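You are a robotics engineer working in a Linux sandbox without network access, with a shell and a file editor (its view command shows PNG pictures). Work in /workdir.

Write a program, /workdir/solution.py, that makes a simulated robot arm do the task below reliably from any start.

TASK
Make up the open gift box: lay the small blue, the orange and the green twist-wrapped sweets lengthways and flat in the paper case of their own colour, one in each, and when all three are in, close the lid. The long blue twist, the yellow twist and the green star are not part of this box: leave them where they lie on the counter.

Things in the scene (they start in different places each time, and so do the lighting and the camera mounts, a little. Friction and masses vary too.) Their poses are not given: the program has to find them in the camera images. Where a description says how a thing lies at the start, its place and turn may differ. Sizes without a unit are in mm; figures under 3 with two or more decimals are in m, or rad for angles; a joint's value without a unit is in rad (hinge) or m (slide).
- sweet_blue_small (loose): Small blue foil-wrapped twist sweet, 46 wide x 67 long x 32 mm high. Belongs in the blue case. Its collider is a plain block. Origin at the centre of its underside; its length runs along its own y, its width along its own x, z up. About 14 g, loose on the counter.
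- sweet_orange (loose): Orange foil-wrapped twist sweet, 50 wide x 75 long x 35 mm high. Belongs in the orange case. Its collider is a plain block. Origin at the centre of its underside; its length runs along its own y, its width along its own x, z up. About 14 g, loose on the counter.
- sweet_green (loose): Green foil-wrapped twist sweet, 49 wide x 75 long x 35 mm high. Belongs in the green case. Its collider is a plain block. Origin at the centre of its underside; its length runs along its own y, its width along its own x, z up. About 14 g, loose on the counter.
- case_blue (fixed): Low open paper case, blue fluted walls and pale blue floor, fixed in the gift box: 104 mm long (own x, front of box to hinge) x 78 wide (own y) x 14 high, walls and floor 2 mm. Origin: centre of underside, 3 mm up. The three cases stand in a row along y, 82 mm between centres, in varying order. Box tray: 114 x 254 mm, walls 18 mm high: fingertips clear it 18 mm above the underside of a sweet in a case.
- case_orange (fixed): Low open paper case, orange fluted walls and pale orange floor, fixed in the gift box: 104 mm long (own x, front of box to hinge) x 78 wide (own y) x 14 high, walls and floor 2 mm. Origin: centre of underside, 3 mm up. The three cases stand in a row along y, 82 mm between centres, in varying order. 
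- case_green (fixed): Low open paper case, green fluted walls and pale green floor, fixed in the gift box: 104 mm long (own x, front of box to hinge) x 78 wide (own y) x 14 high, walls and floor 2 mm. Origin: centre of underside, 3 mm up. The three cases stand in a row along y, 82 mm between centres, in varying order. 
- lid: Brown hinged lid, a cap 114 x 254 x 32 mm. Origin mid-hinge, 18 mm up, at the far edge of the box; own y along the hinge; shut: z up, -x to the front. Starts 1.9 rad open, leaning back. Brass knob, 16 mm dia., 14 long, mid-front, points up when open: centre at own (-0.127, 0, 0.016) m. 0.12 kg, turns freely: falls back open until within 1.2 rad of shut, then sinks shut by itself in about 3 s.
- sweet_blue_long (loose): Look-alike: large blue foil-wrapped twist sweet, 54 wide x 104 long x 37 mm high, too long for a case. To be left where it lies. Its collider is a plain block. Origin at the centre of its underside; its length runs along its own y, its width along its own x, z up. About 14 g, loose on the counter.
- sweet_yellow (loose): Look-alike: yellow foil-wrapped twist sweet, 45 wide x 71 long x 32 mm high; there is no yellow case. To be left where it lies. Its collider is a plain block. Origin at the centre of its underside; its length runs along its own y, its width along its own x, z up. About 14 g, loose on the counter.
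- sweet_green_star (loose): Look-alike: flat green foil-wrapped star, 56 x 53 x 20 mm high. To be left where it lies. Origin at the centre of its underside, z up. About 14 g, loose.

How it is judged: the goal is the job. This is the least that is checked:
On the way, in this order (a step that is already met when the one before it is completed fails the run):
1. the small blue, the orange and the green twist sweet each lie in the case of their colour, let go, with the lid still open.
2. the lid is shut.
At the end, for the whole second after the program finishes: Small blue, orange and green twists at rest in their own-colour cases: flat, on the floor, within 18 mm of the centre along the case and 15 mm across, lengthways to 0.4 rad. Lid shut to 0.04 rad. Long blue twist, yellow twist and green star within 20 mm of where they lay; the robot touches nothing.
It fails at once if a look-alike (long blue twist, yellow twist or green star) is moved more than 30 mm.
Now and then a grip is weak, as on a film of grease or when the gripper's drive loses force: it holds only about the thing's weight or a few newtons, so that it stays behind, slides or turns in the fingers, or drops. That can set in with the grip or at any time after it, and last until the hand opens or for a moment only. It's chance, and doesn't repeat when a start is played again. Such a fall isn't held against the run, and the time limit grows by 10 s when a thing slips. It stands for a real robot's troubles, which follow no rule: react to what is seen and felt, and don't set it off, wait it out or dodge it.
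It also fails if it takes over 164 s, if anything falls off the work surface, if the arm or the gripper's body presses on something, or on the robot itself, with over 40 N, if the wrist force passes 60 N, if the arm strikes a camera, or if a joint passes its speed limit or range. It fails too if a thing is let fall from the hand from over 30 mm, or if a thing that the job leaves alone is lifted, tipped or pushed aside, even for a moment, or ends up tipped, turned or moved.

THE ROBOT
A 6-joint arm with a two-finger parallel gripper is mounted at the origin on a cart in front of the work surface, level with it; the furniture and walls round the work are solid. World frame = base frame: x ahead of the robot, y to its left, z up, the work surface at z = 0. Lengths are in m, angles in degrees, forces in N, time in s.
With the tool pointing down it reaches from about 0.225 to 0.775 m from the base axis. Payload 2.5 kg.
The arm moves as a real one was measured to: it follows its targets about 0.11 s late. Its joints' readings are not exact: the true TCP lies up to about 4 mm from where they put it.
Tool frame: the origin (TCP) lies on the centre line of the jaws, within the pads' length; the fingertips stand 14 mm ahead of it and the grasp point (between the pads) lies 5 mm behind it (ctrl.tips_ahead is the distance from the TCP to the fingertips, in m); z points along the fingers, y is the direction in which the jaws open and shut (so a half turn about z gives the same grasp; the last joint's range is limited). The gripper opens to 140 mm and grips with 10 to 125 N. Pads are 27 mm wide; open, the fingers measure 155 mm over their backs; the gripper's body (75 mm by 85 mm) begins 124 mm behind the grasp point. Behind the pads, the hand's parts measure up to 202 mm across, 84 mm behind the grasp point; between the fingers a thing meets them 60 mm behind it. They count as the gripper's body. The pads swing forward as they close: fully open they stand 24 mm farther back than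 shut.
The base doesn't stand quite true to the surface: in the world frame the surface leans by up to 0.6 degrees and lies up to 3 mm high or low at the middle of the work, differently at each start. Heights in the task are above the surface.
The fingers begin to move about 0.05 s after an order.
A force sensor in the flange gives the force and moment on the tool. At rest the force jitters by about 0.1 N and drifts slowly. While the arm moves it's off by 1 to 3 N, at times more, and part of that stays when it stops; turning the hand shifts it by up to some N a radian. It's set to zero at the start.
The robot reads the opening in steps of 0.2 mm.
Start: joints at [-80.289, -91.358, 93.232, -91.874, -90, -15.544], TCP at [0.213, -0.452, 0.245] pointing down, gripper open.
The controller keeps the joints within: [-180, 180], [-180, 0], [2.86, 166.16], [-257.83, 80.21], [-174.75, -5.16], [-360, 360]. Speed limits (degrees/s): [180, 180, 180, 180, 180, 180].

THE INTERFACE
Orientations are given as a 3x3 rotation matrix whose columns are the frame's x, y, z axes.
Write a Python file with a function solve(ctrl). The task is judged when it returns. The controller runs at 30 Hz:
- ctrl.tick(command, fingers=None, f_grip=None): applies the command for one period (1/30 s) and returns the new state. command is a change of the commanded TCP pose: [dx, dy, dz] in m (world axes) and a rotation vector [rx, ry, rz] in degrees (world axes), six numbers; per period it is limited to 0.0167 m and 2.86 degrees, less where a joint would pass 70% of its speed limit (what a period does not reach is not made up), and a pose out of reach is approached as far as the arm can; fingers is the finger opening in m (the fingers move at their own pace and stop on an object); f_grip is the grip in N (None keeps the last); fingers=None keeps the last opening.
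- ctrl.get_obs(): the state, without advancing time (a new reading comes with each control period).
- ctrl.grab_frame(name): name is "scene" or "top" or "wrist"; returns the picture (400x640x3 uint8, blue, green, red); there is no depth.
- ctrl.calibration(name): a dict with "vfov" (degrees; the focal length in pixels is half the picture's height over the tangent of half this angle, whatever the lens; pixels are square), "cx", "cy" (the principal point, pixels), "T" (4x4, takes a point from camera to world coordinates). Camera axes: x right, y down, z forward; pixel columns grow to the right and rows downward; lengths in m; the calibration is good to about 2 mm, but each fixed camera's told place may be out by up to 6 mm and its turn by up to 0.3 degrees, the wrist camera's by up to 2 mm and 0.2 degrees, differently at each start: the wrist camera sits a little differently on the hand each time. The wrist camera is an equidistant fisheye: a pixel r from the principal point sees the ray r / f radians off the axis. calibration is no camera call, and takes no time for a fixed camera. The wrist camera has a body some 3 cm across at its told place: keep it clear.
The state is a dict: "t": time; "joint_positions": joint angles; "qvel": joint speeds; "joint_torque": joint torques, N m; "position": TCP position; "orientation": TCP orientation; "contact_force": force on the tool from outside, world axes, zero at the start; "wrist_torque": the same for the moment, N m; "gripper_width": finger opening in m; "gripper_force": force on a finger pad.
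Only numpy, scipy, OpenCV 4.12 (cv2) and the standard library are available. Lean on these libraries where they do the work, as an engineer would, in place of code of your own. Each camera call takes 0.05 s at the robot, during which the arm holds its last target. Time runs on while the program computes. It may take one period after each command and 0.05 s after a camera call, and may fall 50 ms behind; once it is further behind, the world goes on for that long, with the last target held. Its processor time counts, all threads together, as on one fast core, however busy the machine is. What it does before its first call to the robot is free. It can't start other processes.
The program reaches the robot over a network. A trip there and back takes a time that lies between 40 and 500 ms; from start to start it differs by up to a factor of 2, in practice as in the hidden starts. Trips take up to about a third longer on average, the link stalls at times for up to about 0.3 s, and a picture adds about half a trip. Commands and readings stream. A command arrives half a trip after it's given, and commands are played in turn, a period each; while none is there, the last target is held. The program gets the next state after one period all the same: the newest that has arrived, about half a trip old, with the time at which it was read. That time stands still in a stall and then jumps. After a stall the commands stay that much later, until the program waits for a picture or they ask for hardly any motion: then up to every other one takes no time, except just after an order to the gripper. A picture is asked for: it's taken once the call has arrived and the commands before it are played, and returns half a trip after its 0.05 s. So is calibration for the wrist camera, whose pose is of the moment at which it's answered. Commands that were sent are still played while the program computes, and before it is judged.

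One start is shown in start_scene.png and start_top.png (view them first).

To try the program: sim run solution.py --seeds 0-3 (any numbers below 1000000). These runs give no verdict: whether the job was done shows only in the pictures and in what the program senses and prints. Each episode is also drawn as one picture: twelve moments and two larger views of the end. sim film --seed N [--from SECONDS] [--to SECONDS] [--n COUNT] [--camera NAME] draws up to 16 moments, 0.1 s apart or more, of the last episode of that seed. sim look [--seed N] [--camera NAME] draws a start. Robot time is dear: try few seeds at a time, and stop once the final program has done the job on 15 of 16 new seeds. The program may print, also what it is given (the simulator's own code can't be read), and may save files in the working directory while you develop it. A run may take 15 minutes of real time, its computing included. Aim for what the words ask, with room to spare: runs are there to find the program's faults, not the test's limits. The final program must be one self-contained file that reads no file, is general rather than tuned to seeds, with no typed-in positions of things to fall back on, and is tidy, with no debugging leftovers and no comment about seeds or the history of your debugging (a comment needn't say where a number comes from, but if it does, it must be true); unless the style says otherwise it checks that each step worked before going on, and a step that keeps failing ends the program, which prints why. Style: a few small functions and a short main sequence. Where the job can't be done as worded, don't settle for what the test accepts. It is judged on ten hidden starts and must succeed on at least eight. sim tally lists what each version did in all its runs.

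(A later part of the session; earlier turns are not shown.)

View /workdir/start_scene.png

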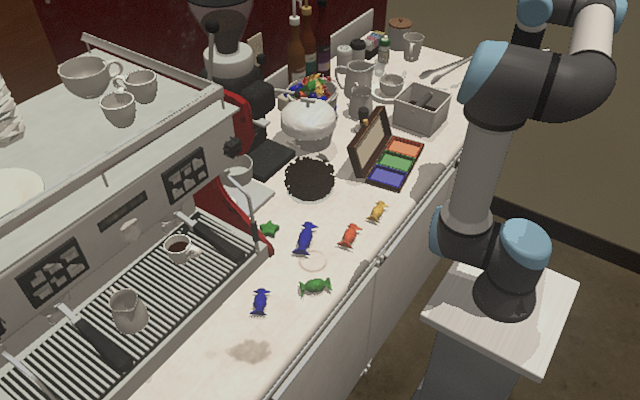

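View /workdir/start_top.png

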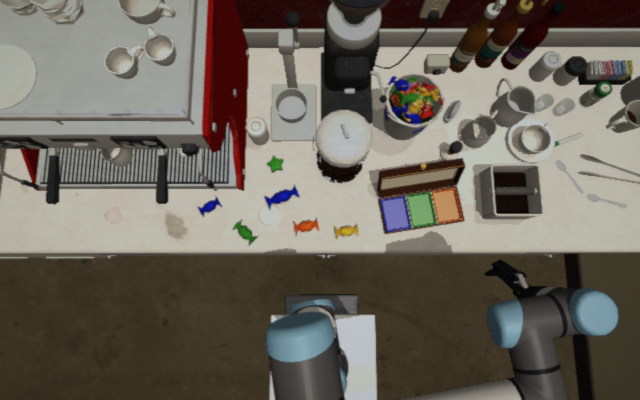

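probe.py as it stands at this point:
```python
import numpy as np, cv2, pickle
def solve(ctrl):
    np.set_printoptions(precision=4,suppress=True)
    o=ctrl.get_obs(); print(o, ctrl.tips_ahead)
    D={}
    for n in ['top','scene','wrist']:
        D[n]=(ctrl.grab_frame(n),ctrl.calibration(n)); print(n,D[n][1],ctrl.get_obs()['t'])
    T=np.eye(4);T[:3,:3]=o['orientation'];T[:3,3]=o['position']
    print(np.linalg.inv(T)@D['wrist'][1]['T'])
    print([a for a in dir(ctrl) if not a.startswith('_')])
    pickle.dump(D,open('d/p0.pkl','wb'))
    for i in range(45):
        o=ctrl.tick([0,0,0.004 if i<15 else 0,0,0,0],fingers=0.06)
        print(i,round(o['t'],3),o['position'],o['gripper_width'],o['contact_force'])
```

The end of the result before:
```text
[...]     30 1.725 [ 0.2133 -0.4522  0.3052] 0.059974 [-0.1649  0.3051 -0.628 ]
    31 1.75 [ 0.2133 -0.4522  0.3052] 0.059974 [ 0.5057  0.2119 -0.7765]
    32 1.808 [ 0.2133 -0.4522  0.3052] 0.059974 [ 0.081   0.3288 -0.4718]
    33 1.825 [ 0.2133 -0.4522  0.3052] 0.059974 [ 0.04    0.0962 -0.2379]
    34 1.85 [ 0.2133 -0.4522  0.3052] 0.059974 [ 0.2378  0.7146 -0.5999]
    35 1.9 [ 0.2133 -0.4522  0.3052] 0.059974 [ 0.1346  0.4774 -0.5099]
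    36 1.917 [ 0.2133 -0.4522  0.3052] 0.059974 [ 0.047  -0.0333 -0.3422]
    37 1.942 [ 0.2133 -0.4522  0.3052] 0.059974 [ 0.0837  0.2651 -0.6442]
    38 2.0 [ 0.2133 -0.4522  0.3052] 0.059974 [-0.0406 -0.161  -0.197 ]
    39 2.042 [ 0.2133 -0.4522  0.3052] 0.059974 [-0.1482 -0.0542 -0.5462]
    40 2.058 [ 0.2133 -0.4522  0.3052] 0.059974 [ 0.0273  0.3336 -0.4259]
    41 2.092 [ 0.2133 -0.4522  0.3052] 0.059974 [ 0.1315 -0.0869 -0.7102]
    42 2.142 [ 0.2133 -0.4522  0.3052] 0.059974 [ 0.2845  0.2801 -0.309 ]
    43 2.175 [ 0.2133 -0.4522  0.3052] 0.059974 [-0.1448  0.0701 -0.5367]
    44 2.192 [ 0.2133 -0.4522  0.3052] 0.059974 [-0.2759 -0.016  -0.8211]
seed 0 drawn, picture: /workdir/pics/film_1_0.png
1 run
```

```bash
cd /workdir; cat > v.py <<'E'
import pickle,cv2,numpy as np
D=pickle.load(open('d/p0.pkl','rb'))
def proj(c,P):
    f=200/np.tan(np.radians(c['vfov'])/2); q=(P-c['T'][:3,3])@c['T'][:3,:3]
    return np.stack([c['cx']+f*q[...,0]/q[...,2],c['cy']+f*q[...,1]/q[...,2]],-1)
im,c=D['top']
xs=0.9-np.arange(700)*.001; ys=0.6-np.arange(1300)*.001
P=np.stack(list(np.meshgrid(xs,ys,indexing='ij'))+[np.zeros((700,1300))],-1)
u=proj(c,P).astype(np.float32); r=cv2.remap(im,u[...,0],u[...,1],cv2.INTER_CUBIC)
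for i in range(0,700,100): cv2.line(r,(0,i),(1300,i),(255,255,0),1); cv2.putText(r,'%.1f'%xs[i],(0,i+14),0,.5,(0,0,255),1)
for i in range(0,1300,100): cv2.line(r,(i,0),(i,700),(255,255,0),1); cv2.putText(r,'%.1f'%ys[i],(i,690),0,.5,(0,255,255),1)
cv2.imwrite('m.png',r)
cv2.imwrite('m2.png',cv2.resize(D['scene'][0][0:400,0:520],None,fx=3,fy=3,interpolation=cv2.INTER_CUBIC))
cv2.imwrite('m3.png',cv2.resize(D['top'][0][0:270,0:560],None,fx=3,fy=3,interpolation=cv2.INTER_CUBIC))
E
python3 v.py
```

View /workdir/m.png

View /workdir/m2.png

View /workdir/m3.png

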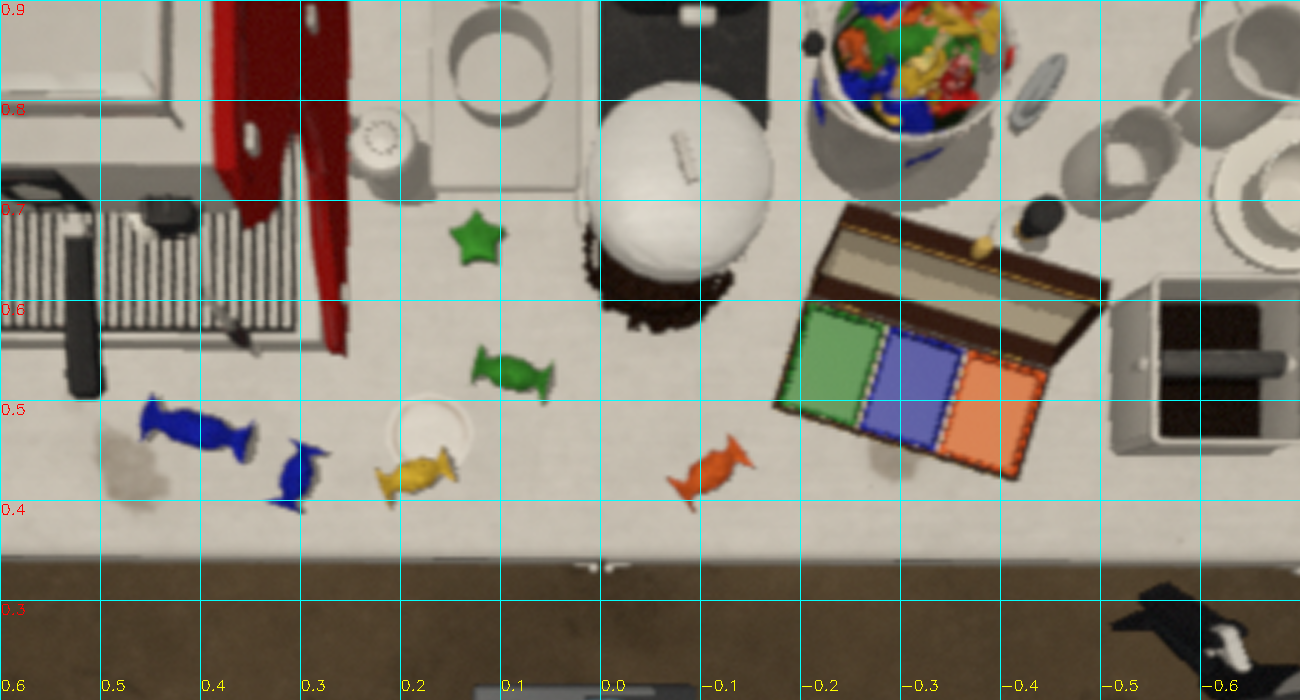

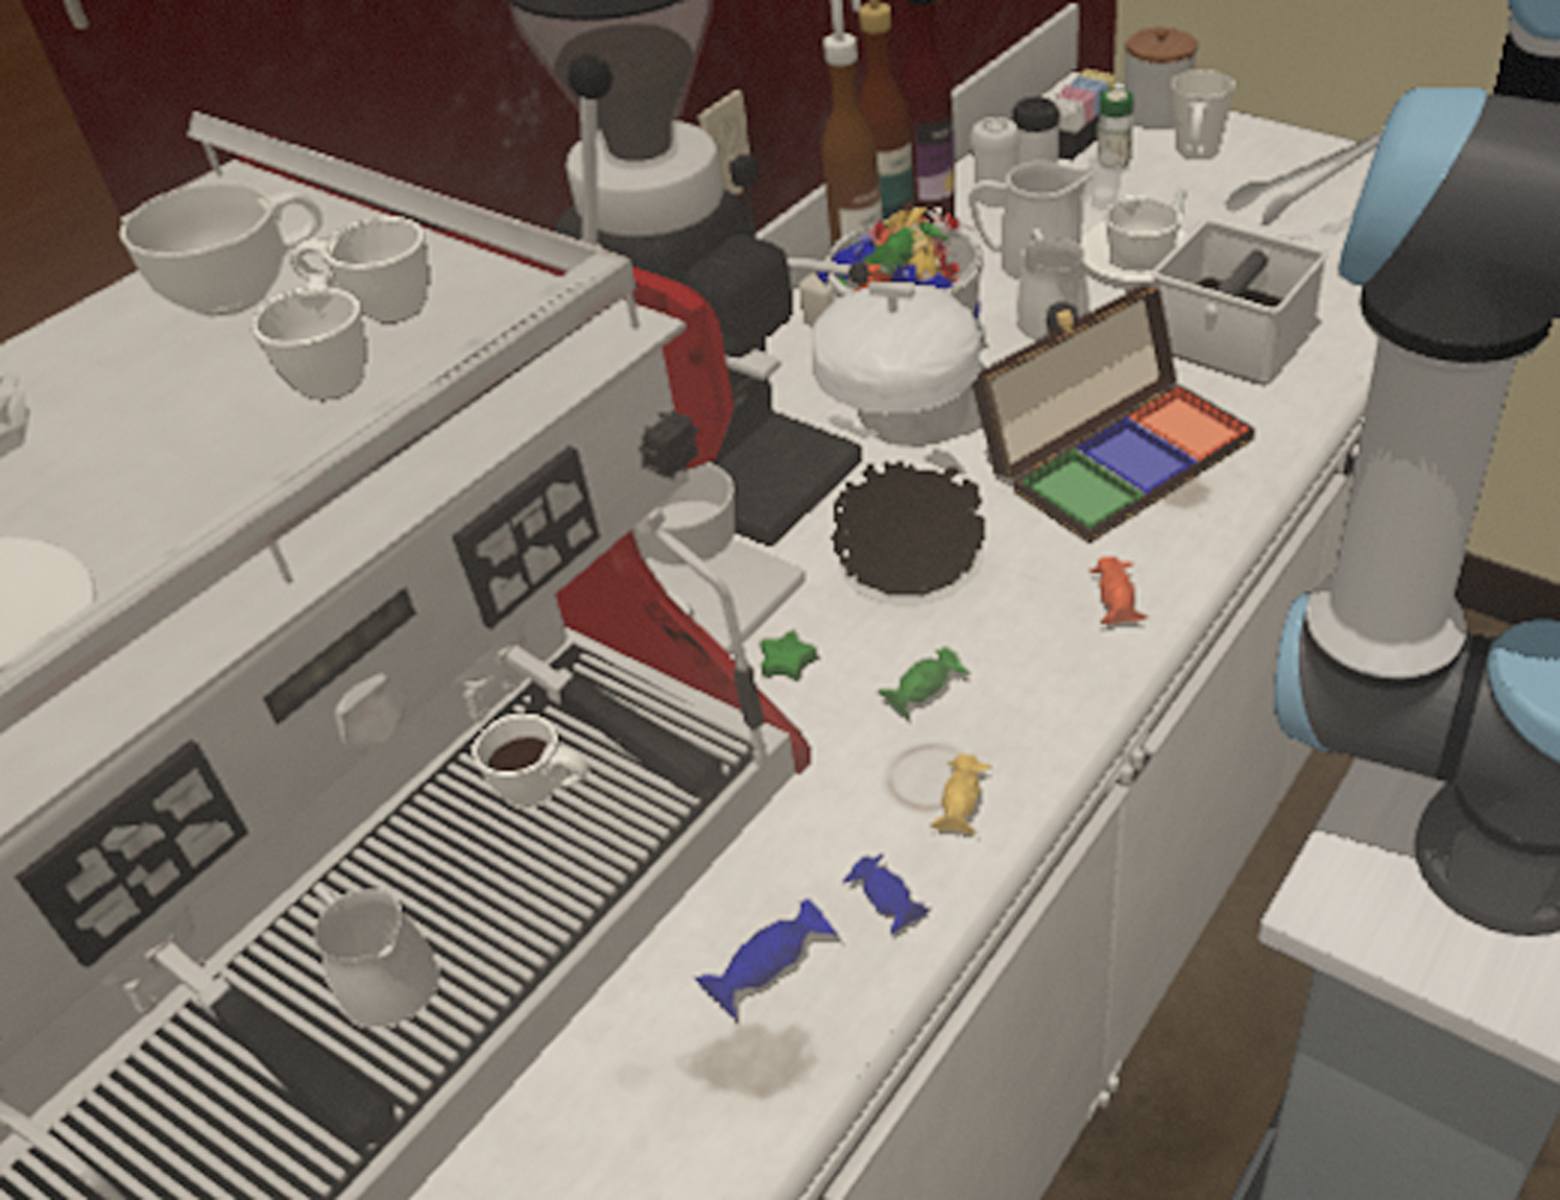

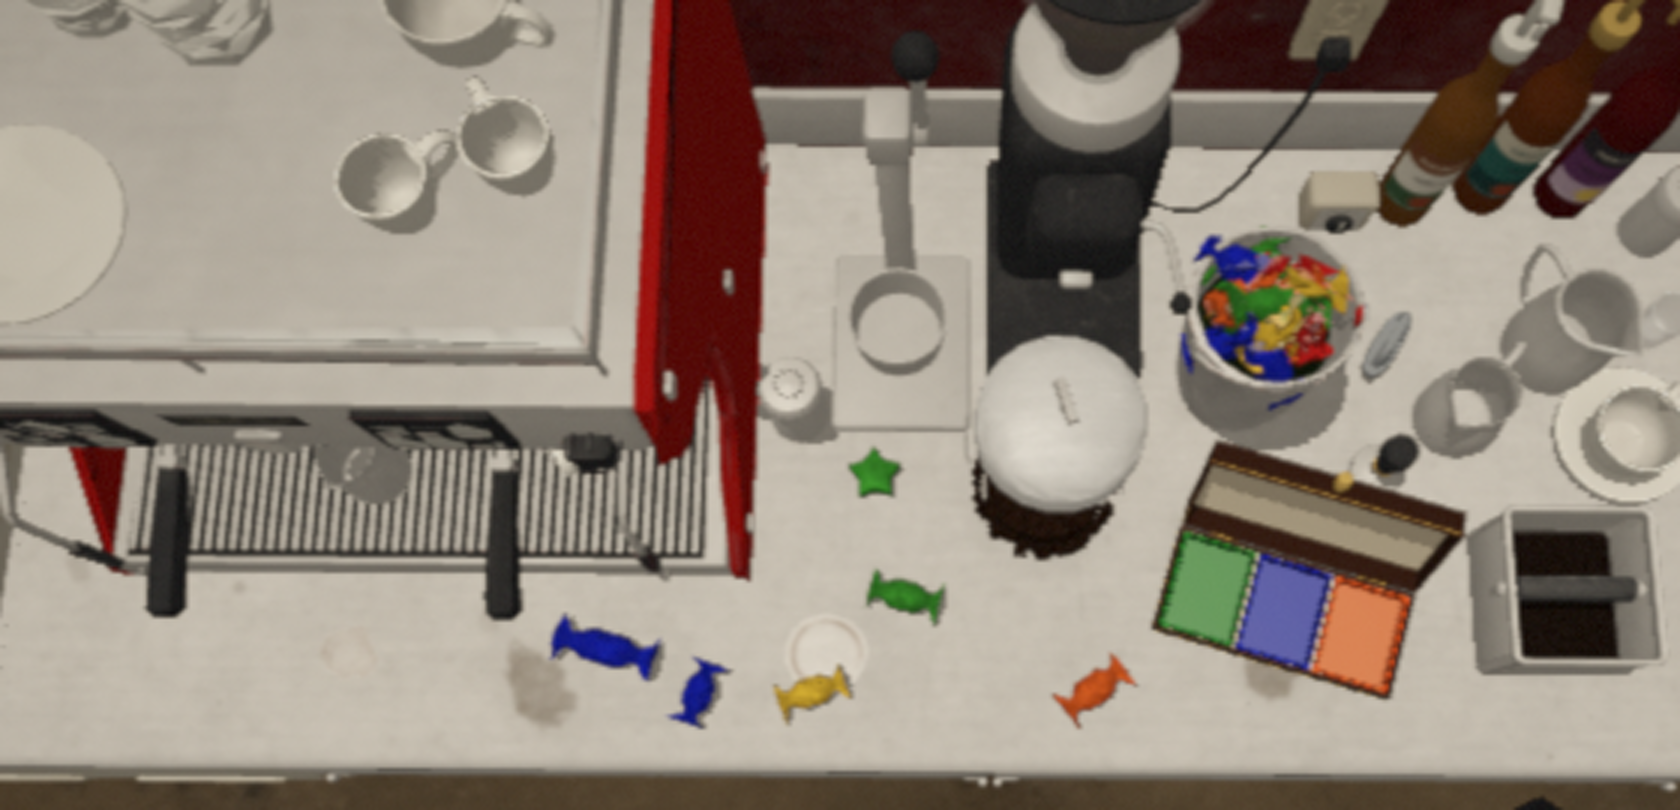

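```bash
cd /workdir; cat > tri.py <<'E'
import pickle,numpy as np
np.set_printoptions(precision=3,suppress=True)
D=pickle.load(open('d/p0.pkl','rb'))
def ray(n,u,v):
    c=D[n][1];f=200/np.tan(np.radians(c['vfov'])/2); d=c['T'][:3,:3]@[(u/3-.33-c['cx'])/f,(v/3-.33-c['cy'])/f,1]; return c['T'][:3,3],d/np.linalg.norm(d)
def tri(a,b):
    A=0;B=0
    rs=[ray('top',*a),ray('scene',*b)]
    for o,d in rs: M=np.eye(3)-np.outer(d,d);A=A+M;B=B+M@o
    p=np.linalg.solve(A,B);return p,np.linalg.norm(np.cross(p-rs[0][0],rs[0][1]))
for n,a,b in [('jar knob',(1066,400),(892,291)),('jar lid',(1060,422),(897,345)),('pf tip',(503,612),(718,775)),('pf root',(503,470),(565,685)),('wand tip',(665,575),(762,760)),('wand bend',(622,520),(722,585)),('steam knob',(590,452),(665,445)),('red foot',(742,575),(803,765)),('top corner',(603,372),(632,325)),('red top',(648,410),(715,340)),('knob',(1343,481),(1066,320)),('tamper',(1397,453),(1060,315)),('bin corner',(1520,660),(1275,318)),('star',(875,472),(788,655)),('bowl',(1275,305),(900,262))]: print(n,*tri(a,b))
E
python3 tri.py; for s in $(seq 8 31); do sim look --seed $s --camera top; done | tail -1;  python3 -c "
import cv2,numpy as np
ims=[cv2.resize(cv2.imread(f'pics/look_{i}.png')[110:270,140:520],None,fx=1.25,fy=1.25,interpolation=cv2.INTER_CUBIC) for i in range(11,35)]
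cv2.imwrite('m.png',np.vstack([np.hstack(ims[i:i+4]) for i in range(0,24,4)]))"
```

View /workdir/m.png

```text
jar knob [ 0.631 -0.061  0.314] 0.006422413873392165
jar lid [ 0.629 -0.06   0.259] 0.006581431493521725
pf tip [0.457 0.414 0.262] 0.008703812885046385
pf root [0.58  0.417 0.284] 0.004796319009124781
wand tip [0.517 0.31  0.132] 0.006085093588198626
wand bend [0.528 0.305 0.311] 0.00606705056278734
steam knob [0.555 0.302 0.423] 0.0038475337475729577
red foot [0.533 0.25  0.054] 0.00635281566087115
top corner [0.592 0.276 0.489] 0.005055005630416185
red top [0.563 0.244 0.472] 0.013197857200565884
knob [ 0.614 -0.346  0.123] 0.006190949342632708
tamper [ 0.659 -0.418  0.073] 0.004505900487212801
bin corner [ 0.445 -0.525  0.076] 0.004960246328655671
star [0.654 0.118 0.006] 0.007351768233425704
bowl [ 0.77  -0.271  0.187] 0.005073429145651722
picture: /workdir/pics/look_34.png
```

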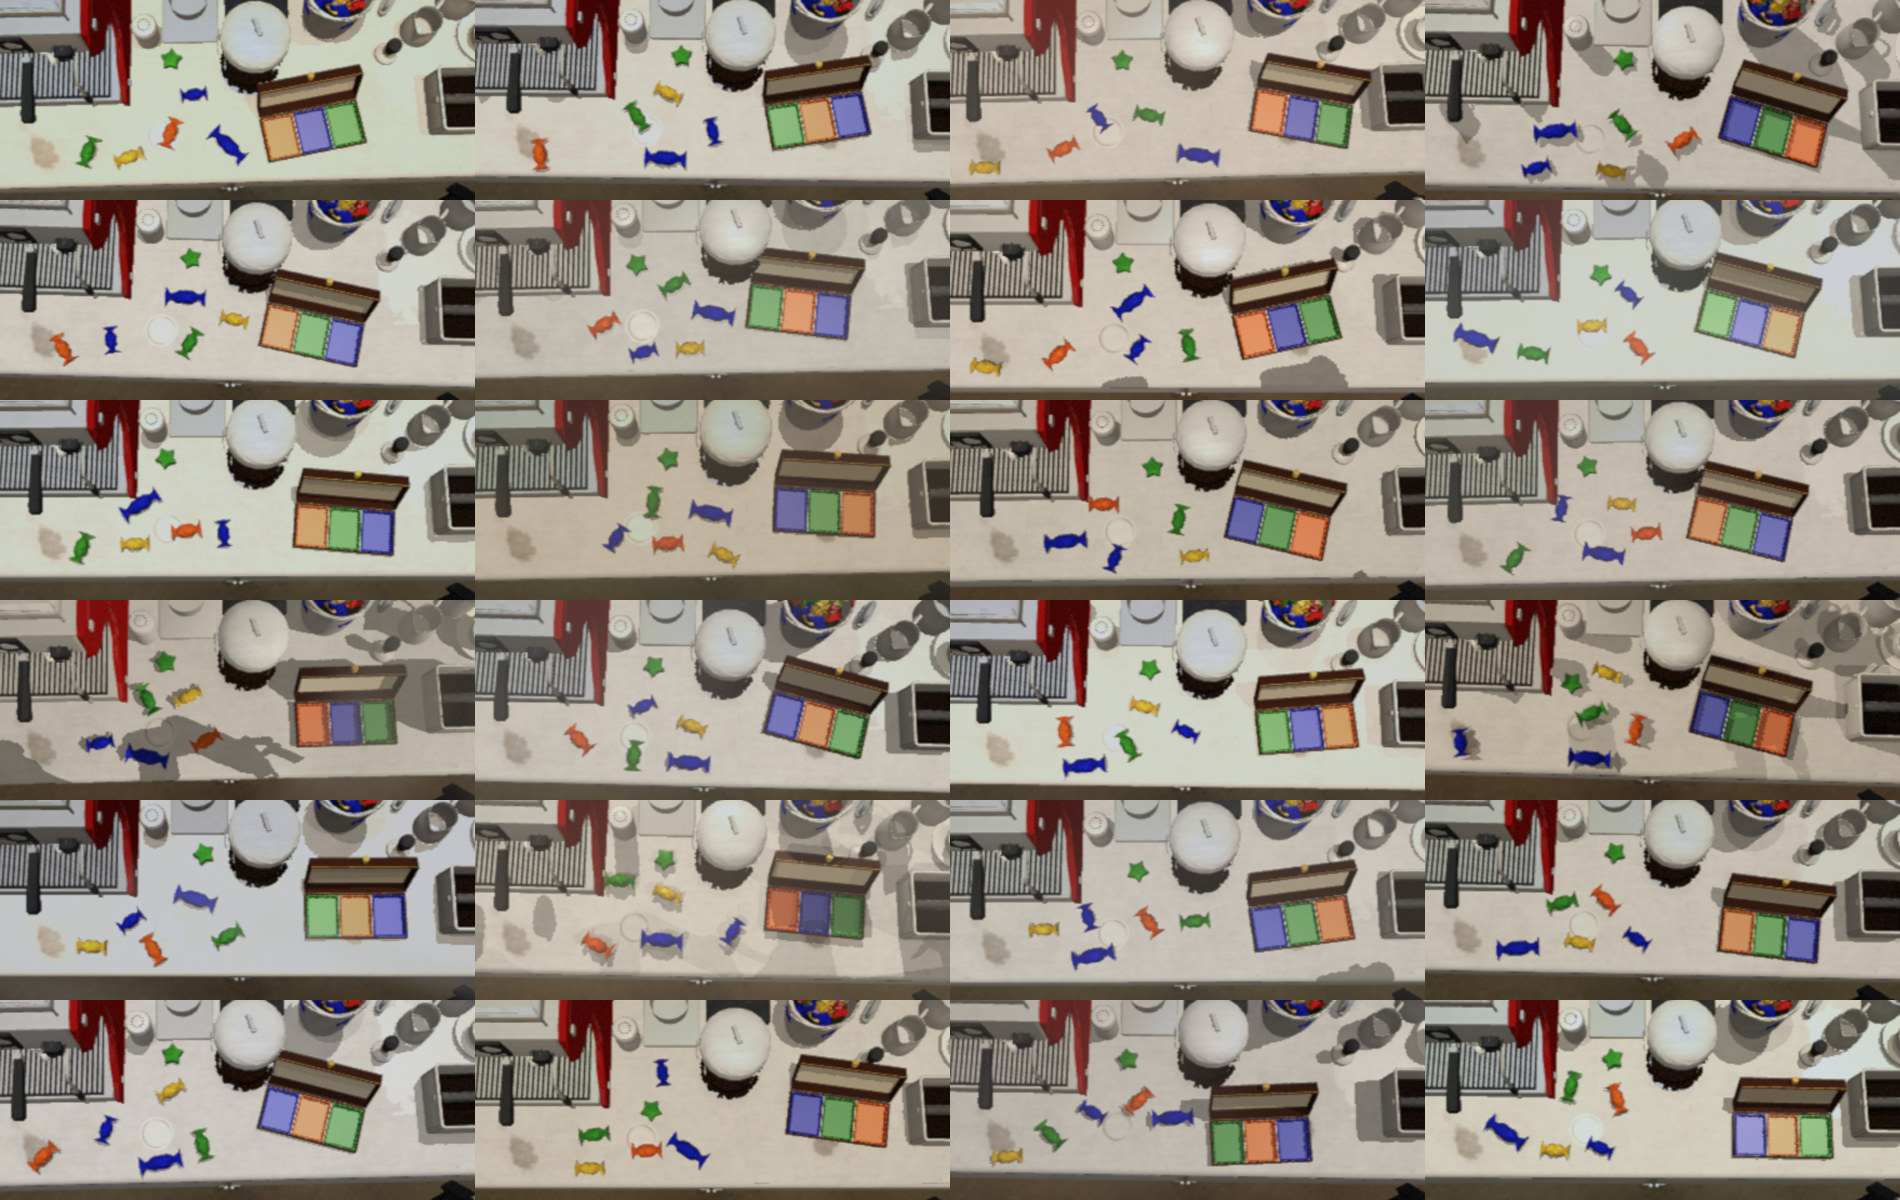

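```bash
cd /workdir; cat > probe.py <<'E'
import numpy as np, cv2, pickle
from scipy.spatial.transform import Rotation as Rot
def RR(psi): return Rot.from_euler('z',psi,degrees=True)*Rot.from_euler('x',180,degrees=True)
def solve(ctrl):
    np.set_printoptions(precision=4,suppress=True)
    o=ctrl.get_obs(); S=dict(p=o['position'].copy(),psi=np.degrees(np.arctan2(o['orientation'][1,0],o['orientation'][0,0])))
    D=[]
    def go(p,psi,w=None,v=.25):
        d=np.array(p)-S['p']; a=psi-S['psi']; n=int(30*1.5*max(np.linalg.norm(d)/v,abs(a)/80,.3))
        s=np.linspace(0,1,n+1); s=np.diff(3*s**2-2*s**3)
        for k in s: ctrl.tick([*(d*k),0,0,a*k],fingers=w)
        for i in range(15): o=ctrl.tick([0]*6)
        S['p']=np.array(p,float);S['psi']=psi
        print('go',p,o['position']-p,round(o['t'],2),o['contact_force'])
    def snap():
        im=ctrl.grab_frame('wrist');c=ctrl.calibration('wrist');o=ctrl.get_obs();D.append((im,c,o))
        T=np.eye(4);T[:3,:3]=o['orientation'];T[:3,3]=o['position'];print('  mount',(np.linalg.inv(T)@c['T'])[:3,3])
    def touch(x,y,psi,w,verbose=False):
        go([x,y,.03 if w<.1 else .01],psi,w)
        f0=np.mean([ctrl.tick([0]*6)['contact_force'][2] for i in range(5)]); o=ctrl.get_obs();L=[]
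        while o['contact_force'][2]-f0<6 and S['p'][2]>-.025:
            dz=-.0003 if o['position'][2]-S['p'][2]<.002 else 0
            S['p'][2]+=dz; o=ctrl.tick([0,0,dz,0,0,0]);L.append((S['p'][2]*1e3,o['position'][2]*1e3,o['contact_force'][2]-f0))
        for i in range(10): o=ctrl.tick([0]*6);L.append((S['p'][2]*1e3,o['position'][2]*1e3,o['contact_force'][2]-f0))
        print('touch',x,y,w,o['gripper_width'],np.round(L[-20:] if verbose else L[-12:-9],2).tolist())
        go([x,y,.035],psi)
    go([.40,-.3,.2],0,.075);snap()
    go([.42,-.3,.13],0);snap()
    go([.42,-.3,.13],-90);snap()
    go([.42,-.3,.13],-180);snap()
    go([.39,-.22,.13],-180);snap()
    touch(.39,-.22,-180,0,True);touch(.39,-.22,-180,.05);touch(.39,-.22,-180,.075)
    go([.39,-.22,.12],-180)
    go([.43,-.11,.12],-180);snap()
    go([.43,-.05,.12],-180);snap()
    go([.45,.05,.2],-180);snap()
    go([.51,.09,.12],-180);snap()
    touch(.42,.06,-180,.05) if go([.42,.06,.12],-180) is None else 0
    go([.42,.06,.12],-180);snap()
    go([.40,.22,.12],-180);snap()
    go([.40,.29,.12],-180);snap()
    go([.36,.2,.25],-180);snap()
    pickle.dump(D,open('d/p1.pkl','wb'))
E
sim run probe.py --seeds 0; python3 -c "
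import pickle,cv2,numpy as np
D=pickle.load(open('d/p1.pkl','rb'));ims=[d[0] for d in D[1:13]]
cv2.imwrite('m.png',np.vstack([np.hstack(ims[i:i+3]) for i in range(0,12,3)]))"
```

View /workdir/m.png

```text
seed 0: stopped at 13.92 s: the force at the wrist passed 60 N (13.92 s)
  peaks (forces smoothed over 0.04 s; joint_speed as a share of its limit): {'wrist_N': 60.03, 'joint_speed': 0.44}
  printed:
    go [0.4, -0.3, 0.2] [0. 0. 0.] 1.91 [-9.8799 -3.9999 -0.3272]
      mount [ 0.0859  0.0182 -0.2095]
    go [0.42, -0.3, 0.13] [-0.  0. -0.] 3.23 [-9.7603 -3.8855 -0.4844]
      mount [ 0.0859  0.0182 -0.2095]
    go [0.42, -0.3, 0.13] [ 0. -0.  0.] 5.73 [ 3.83   -1.7459  0.6846]
      mount [ 0.0859  0.0182 -0.2095]
    go [0.42, -0.3, 0.13] [ 0. -0.  0.] 8.26 [  6.4528 -15.0756   0.5136]
      mount [ 0.0859  0.0182 -0.2095]
    go [0.39, -0.22, 0.13] [ 0. -0.  0.] 9.67 [  5.6842 -15.9095  -0.2393]
      mount [ 0.0859  0.0182 -0.2095]
    go [0.39, -0.22, 0.03] [-0.  0. -0.] 11.09 [  6.0451 -14.7961   0.3113]
seed 0 drawn, picture: /workdir/pics/film_2_0.png
1 run
Traceback (most recent call last):
  File "<string>", line 3, in <module>
    D=pickle.load(open('d/p1.pkl','rb'));ims=[d[0] for d in D[1:13]]
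                  ~~~~^^^^^^^^^^^^^^^^^
FileNotFoundError: [Errno 2] No such file or directory: 'd/p1.pkl'
```

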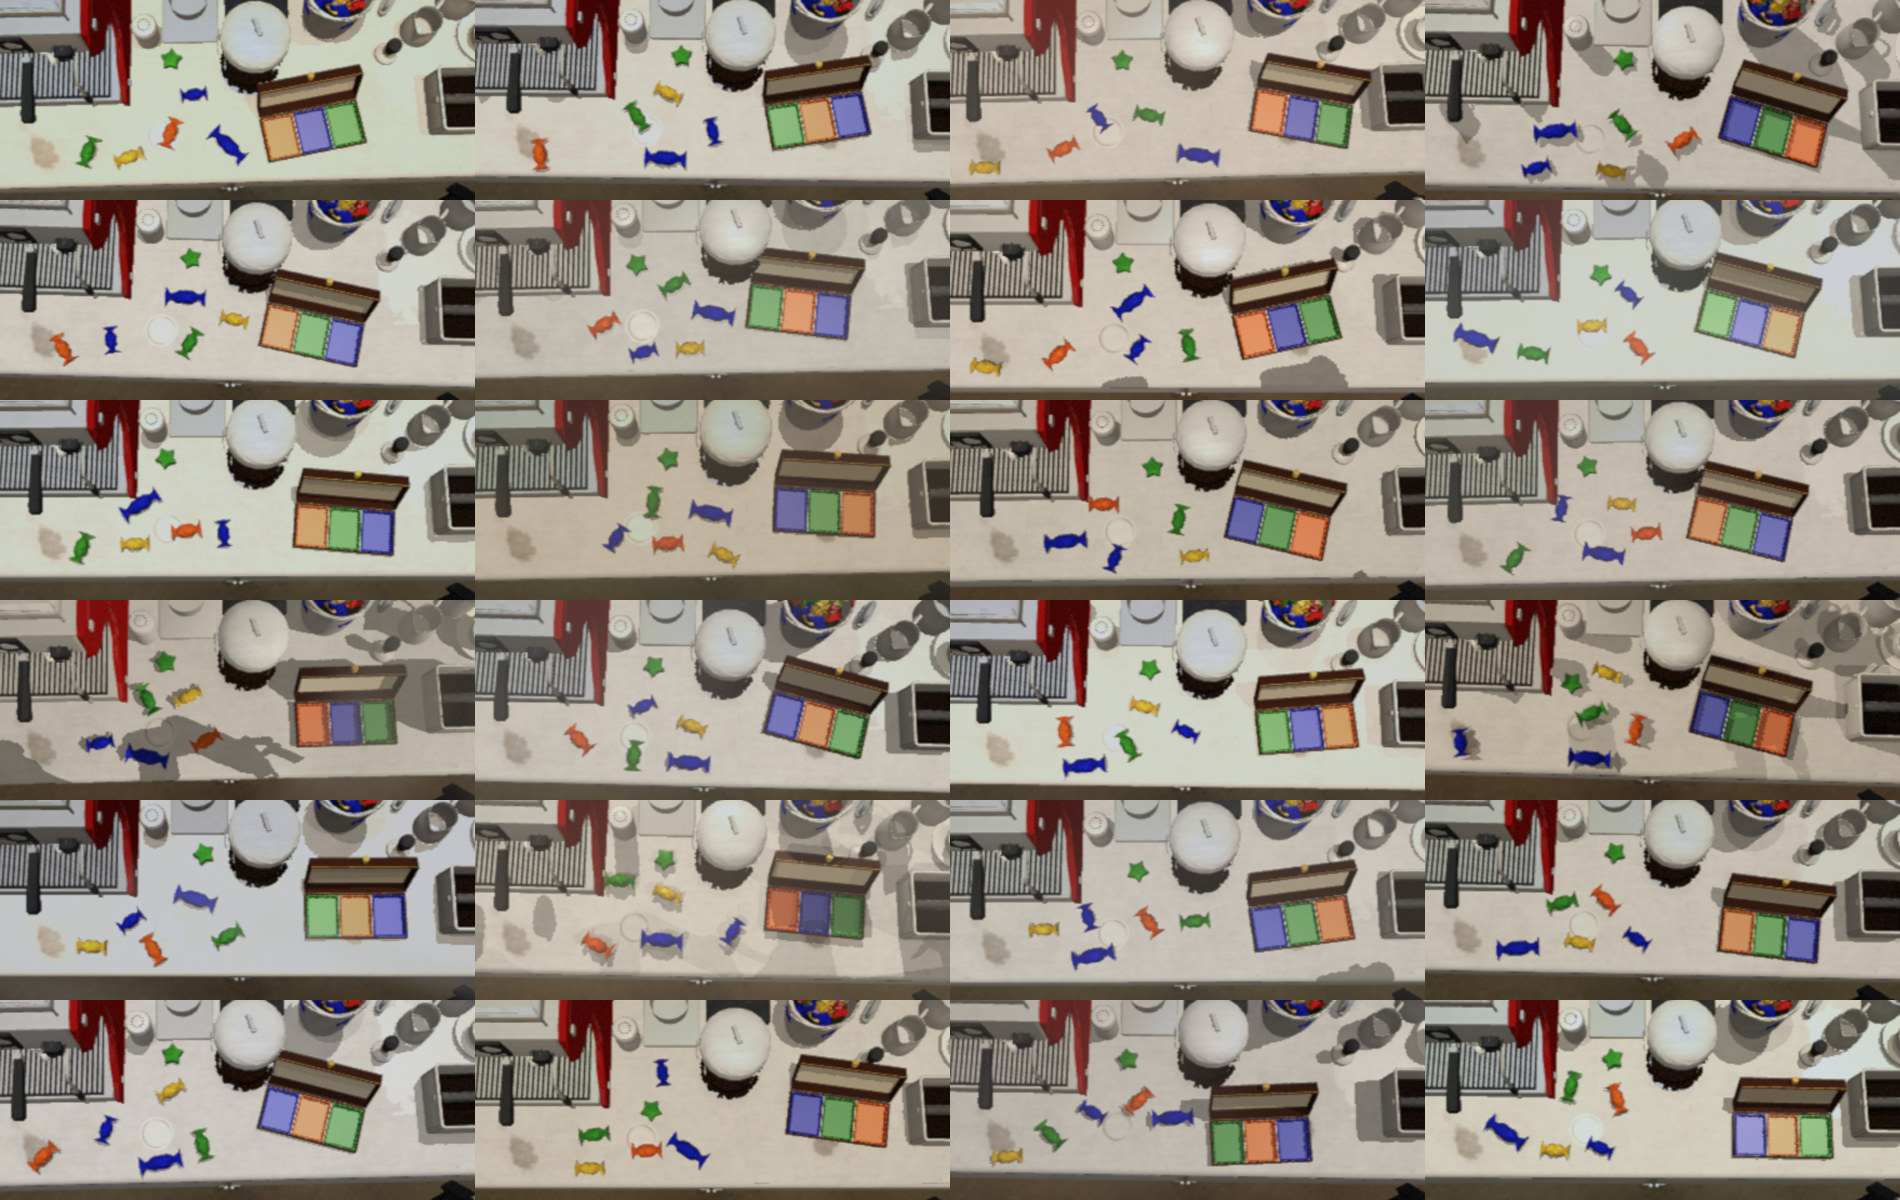

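```bash
cd /workdir; python3 - <<'E'
s=open('probe.py').read()
s=s.replace("go([x,y,.03 if w<.1 else .01],psi,w)","go([x,y,z0],psi,w)").replace("def touch(x,y,psi,w,verbose=False)","def touch(x,y,psi,w,z0,verbose=False)")
s=s.replace("dz=-.0003 if o['position'][2]-S['p'][2]<.002 else 0","dz=-.00008 if o['position'][2]-S['p'][2]<.0004 else 0").replace("-f0<6 and","-f0<3 and")
s=s.replace("        go([x,y,.035],psi)\n","        z=S['p'][2];go([x,y,.035],psi);return z\n")
s=s.replace("touch(.39,-.22,-180,0,True);touch(.39,-.22,-180,.05);touch(.39,-.22,-180,.075)","z=touch(.39,-.22,-180,0,.022,True);z=touch(.39,-.22,-180,.05,z+.001);touch(.39,-.22,-180,.075,z+.001)")
s=s.replace("touch(.42,.06,-180,.05)","touch(.42,.06,-180,.05,z+.007)").replace("D.append((im,c,o))","D.append((im,c,o));pickle.dump(D,open('d/p1.pkl','wb'))")
s=s.replace("    go([.42,.06,.12],-180);snap()","    go([.42,.06,.12],-180,.075);snap()")
open('probe.py','w').write(s)
E
sim run probe.py --seeds 0; python3 -c "
import pickle,cv2,numpy as np
D=pickle.load(open('d/p1.pkl','rb'));ims=[d[0] for d in D[1:13]]
cv2.imwrite('m.png',np.vstack([np.hstack(ims[i:i+3]) for i in range(0,12,3)]))"
```

View /workdir/m.png

```text
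seed 0: ran (48.71 s)
  peaks (forces smoothed over 0.04 s; joint_speed as a share of its limit): {'wrist_N': 14.13, 'joint_speed': 0.44}
  printed:
    go [0.4, -0.3, 0.2] [0. 0. 0.] 1.91 [-9.8799 -3.9999 -0.3272]
      mount [ 0.0859  0.0182 -0.2095]
    go [0.42, -0.3, 0.13] [-0.  0. -0.] 3.23 [-9.7603 -3.8855 -0.4844]
      mount [ 0.0859  0.0182 -0.2095]
    go [0.42, -0.3, 0.13] [ 0. -0.  0.] 5.73 [ 3.83   -1.7459  0.6846]
      mount [ 0.0859  0.0182 -0.2095]
    go [0.42, -0.3, 0.13] [ 0. -0.  0.] 8.26 [  6.4528 -15.0756   0.5136]
      mount [ 0.0859  0.0182 -0.2095]
    go [0.39, -0.22, 0.13] [ 0. -0.  0.] 9.67 [  5.6842 -15.9095  -0.2393]
      mount [ 0.0859  0.0182 -0.2095]
    go [0.39, -0.22, 0.022] [-0.  0.  0.] 11.12 [  6.1186 -15.2509  -0.025 ]
    touch 0.39 -0.22 0 0.0 [[13.6, 13.97, 0.41], [13.52, 13.96, 0.1], [13.52, 13.96, 0.1], [13.52, 13.8, 0.12], [13.44, 13.76, 0.52], [13.36, 13.72, 0.26], [13.28, 13.7, 0.02], [13.28, 13.67, 0.59], [13.2, 13.64, 2.61], [13.2, 13.63, 3.41], [13.2, 13.62, 4.91], [13.2, 13.6, 6.64], [13.2, 13.59, 8.79], [13.2, 13.58, 10.64], [13.2, 13.56, 11.8], [13.2, 13.57, 12.01], [13.2, 13.57, 12.08], [13.2, 13.57, 12.05], [13.2, 13.57, 12.2], [13.2, 13.57, 11.95]]
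    go [0.39, -0.22, 0.035] [ 0. -0.  0.] 17.95 [  5.7763 -14.851   -0.511 ]
    go [0.39, -0.22, np.float64(0.014199999999999977)] [-0. -0.  0.] 18.89 [  6.0523 -14.9426   0.3918]
    touch 0.39 -0.22 0.05 0.050042 [[11.72, 12.1, 0.98], [11.64, 12.07, 3.39], [11.64, 12.06, 4.41]]
    go [0.39, -0.22, 0.035] [ 0. -0.  0.] 21.85 [  6.3668 -15.1628  -0.4311]
    go [0.39, -0.22, np.float64(0.01263999999999997)] [-0.  0.  0.] 22.79 [  6.1251 -15.1651  -0.0298]
    touch 0.39 -0.22 0.075 0.075063 [[8.48, 8.86, 1.4], [8.4, 8.83, 3.65], [8.4, 8.83, 3.65]]
    go [0.39, -0.22, 0.035] [ 0. -0.  0.] 26.92 [  6.1418 -15.4456  -0.4284]
    go [0.39, -0.22, 0.12] [ 0. -0.  0.] 28.06 [  6.3523 -15.1869  -0.0583]
    go [0.43, -0.11, 0.12] [-0.0002 -0.0004  0.    ] 29.25 [  5.5381 -15.0045  -0.0664]
      mount [ 0.0859  0.0181 -0.2095]
    go [0.43, -0.05, 0.12] [-0.  0.  0.] 30.51 [  6.0242 -15.6114  -0.3236]
      mount [ 0.0859  0.0182 -0.2095]
    go [0.45, 0.05, 0.2] [0. 0. 0.] 32.15 [  6.4048 -15.4941   0.1193]
      mount [ 0.0859  0.0182 -0.2095]
    go [0.51, 0.09, 0.12] [-0.  0. -0.] 33.62 [  5.462  -14.6913   0.13  ]
      mount [ 0.0859  0.0182 -0.2095]
    go [0.42, 0.06, 0.12] [0.0001 0.     0.0001] 35.07 [  6.3946 -15.0223  -0.1086]
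    go [0.42, 0.06, np.float64(0.01863999999999997)] [-0.  0.  0.] 36.13 [  6.0737 -15.3554   0.728 ]
    touch 0.42 0.06 0.05 0.050042 [[13.28, 13.72, 2.3], [13.28, 13.7, 4.17], [13.28, 13.68, 6.25]]
    go [0.42, 0.06, 0.035] [0. 0. 0.] 40.97 [  5.8202 -14.9606  -0.2673]
    go [0.42, 0.06, 0.12] [ 0. -0.  0.] 41.96 [  6.2268 -15.4721   0.0572]
      mount [ 0.0859  0.0182 -0.2095]
    go [0.4, 0.22, 0.12] [-0.  0.  0.] 43.73 [  5.9188 -15.1793   0.2294]
      mount [ 0.0859  0.0182 -0.2095]
    go [0.4, 0.29, 0.12] [-0.  0. -0.] 45.11 [  6.1487 -15.4053  -0.1057]
      mount [ 0.0859  0.0182 -0.2095]
    go [0.36, 0.2, 0.25] [0.0001 0.     0.    ] 46.94 [  6.3005 -14.8114  -0.1971]
      mount [ 0.0859  0.0182 -0.2095]
seed 0 drawn, picture: /workdir/pics/film_3_0.png
1 run
```

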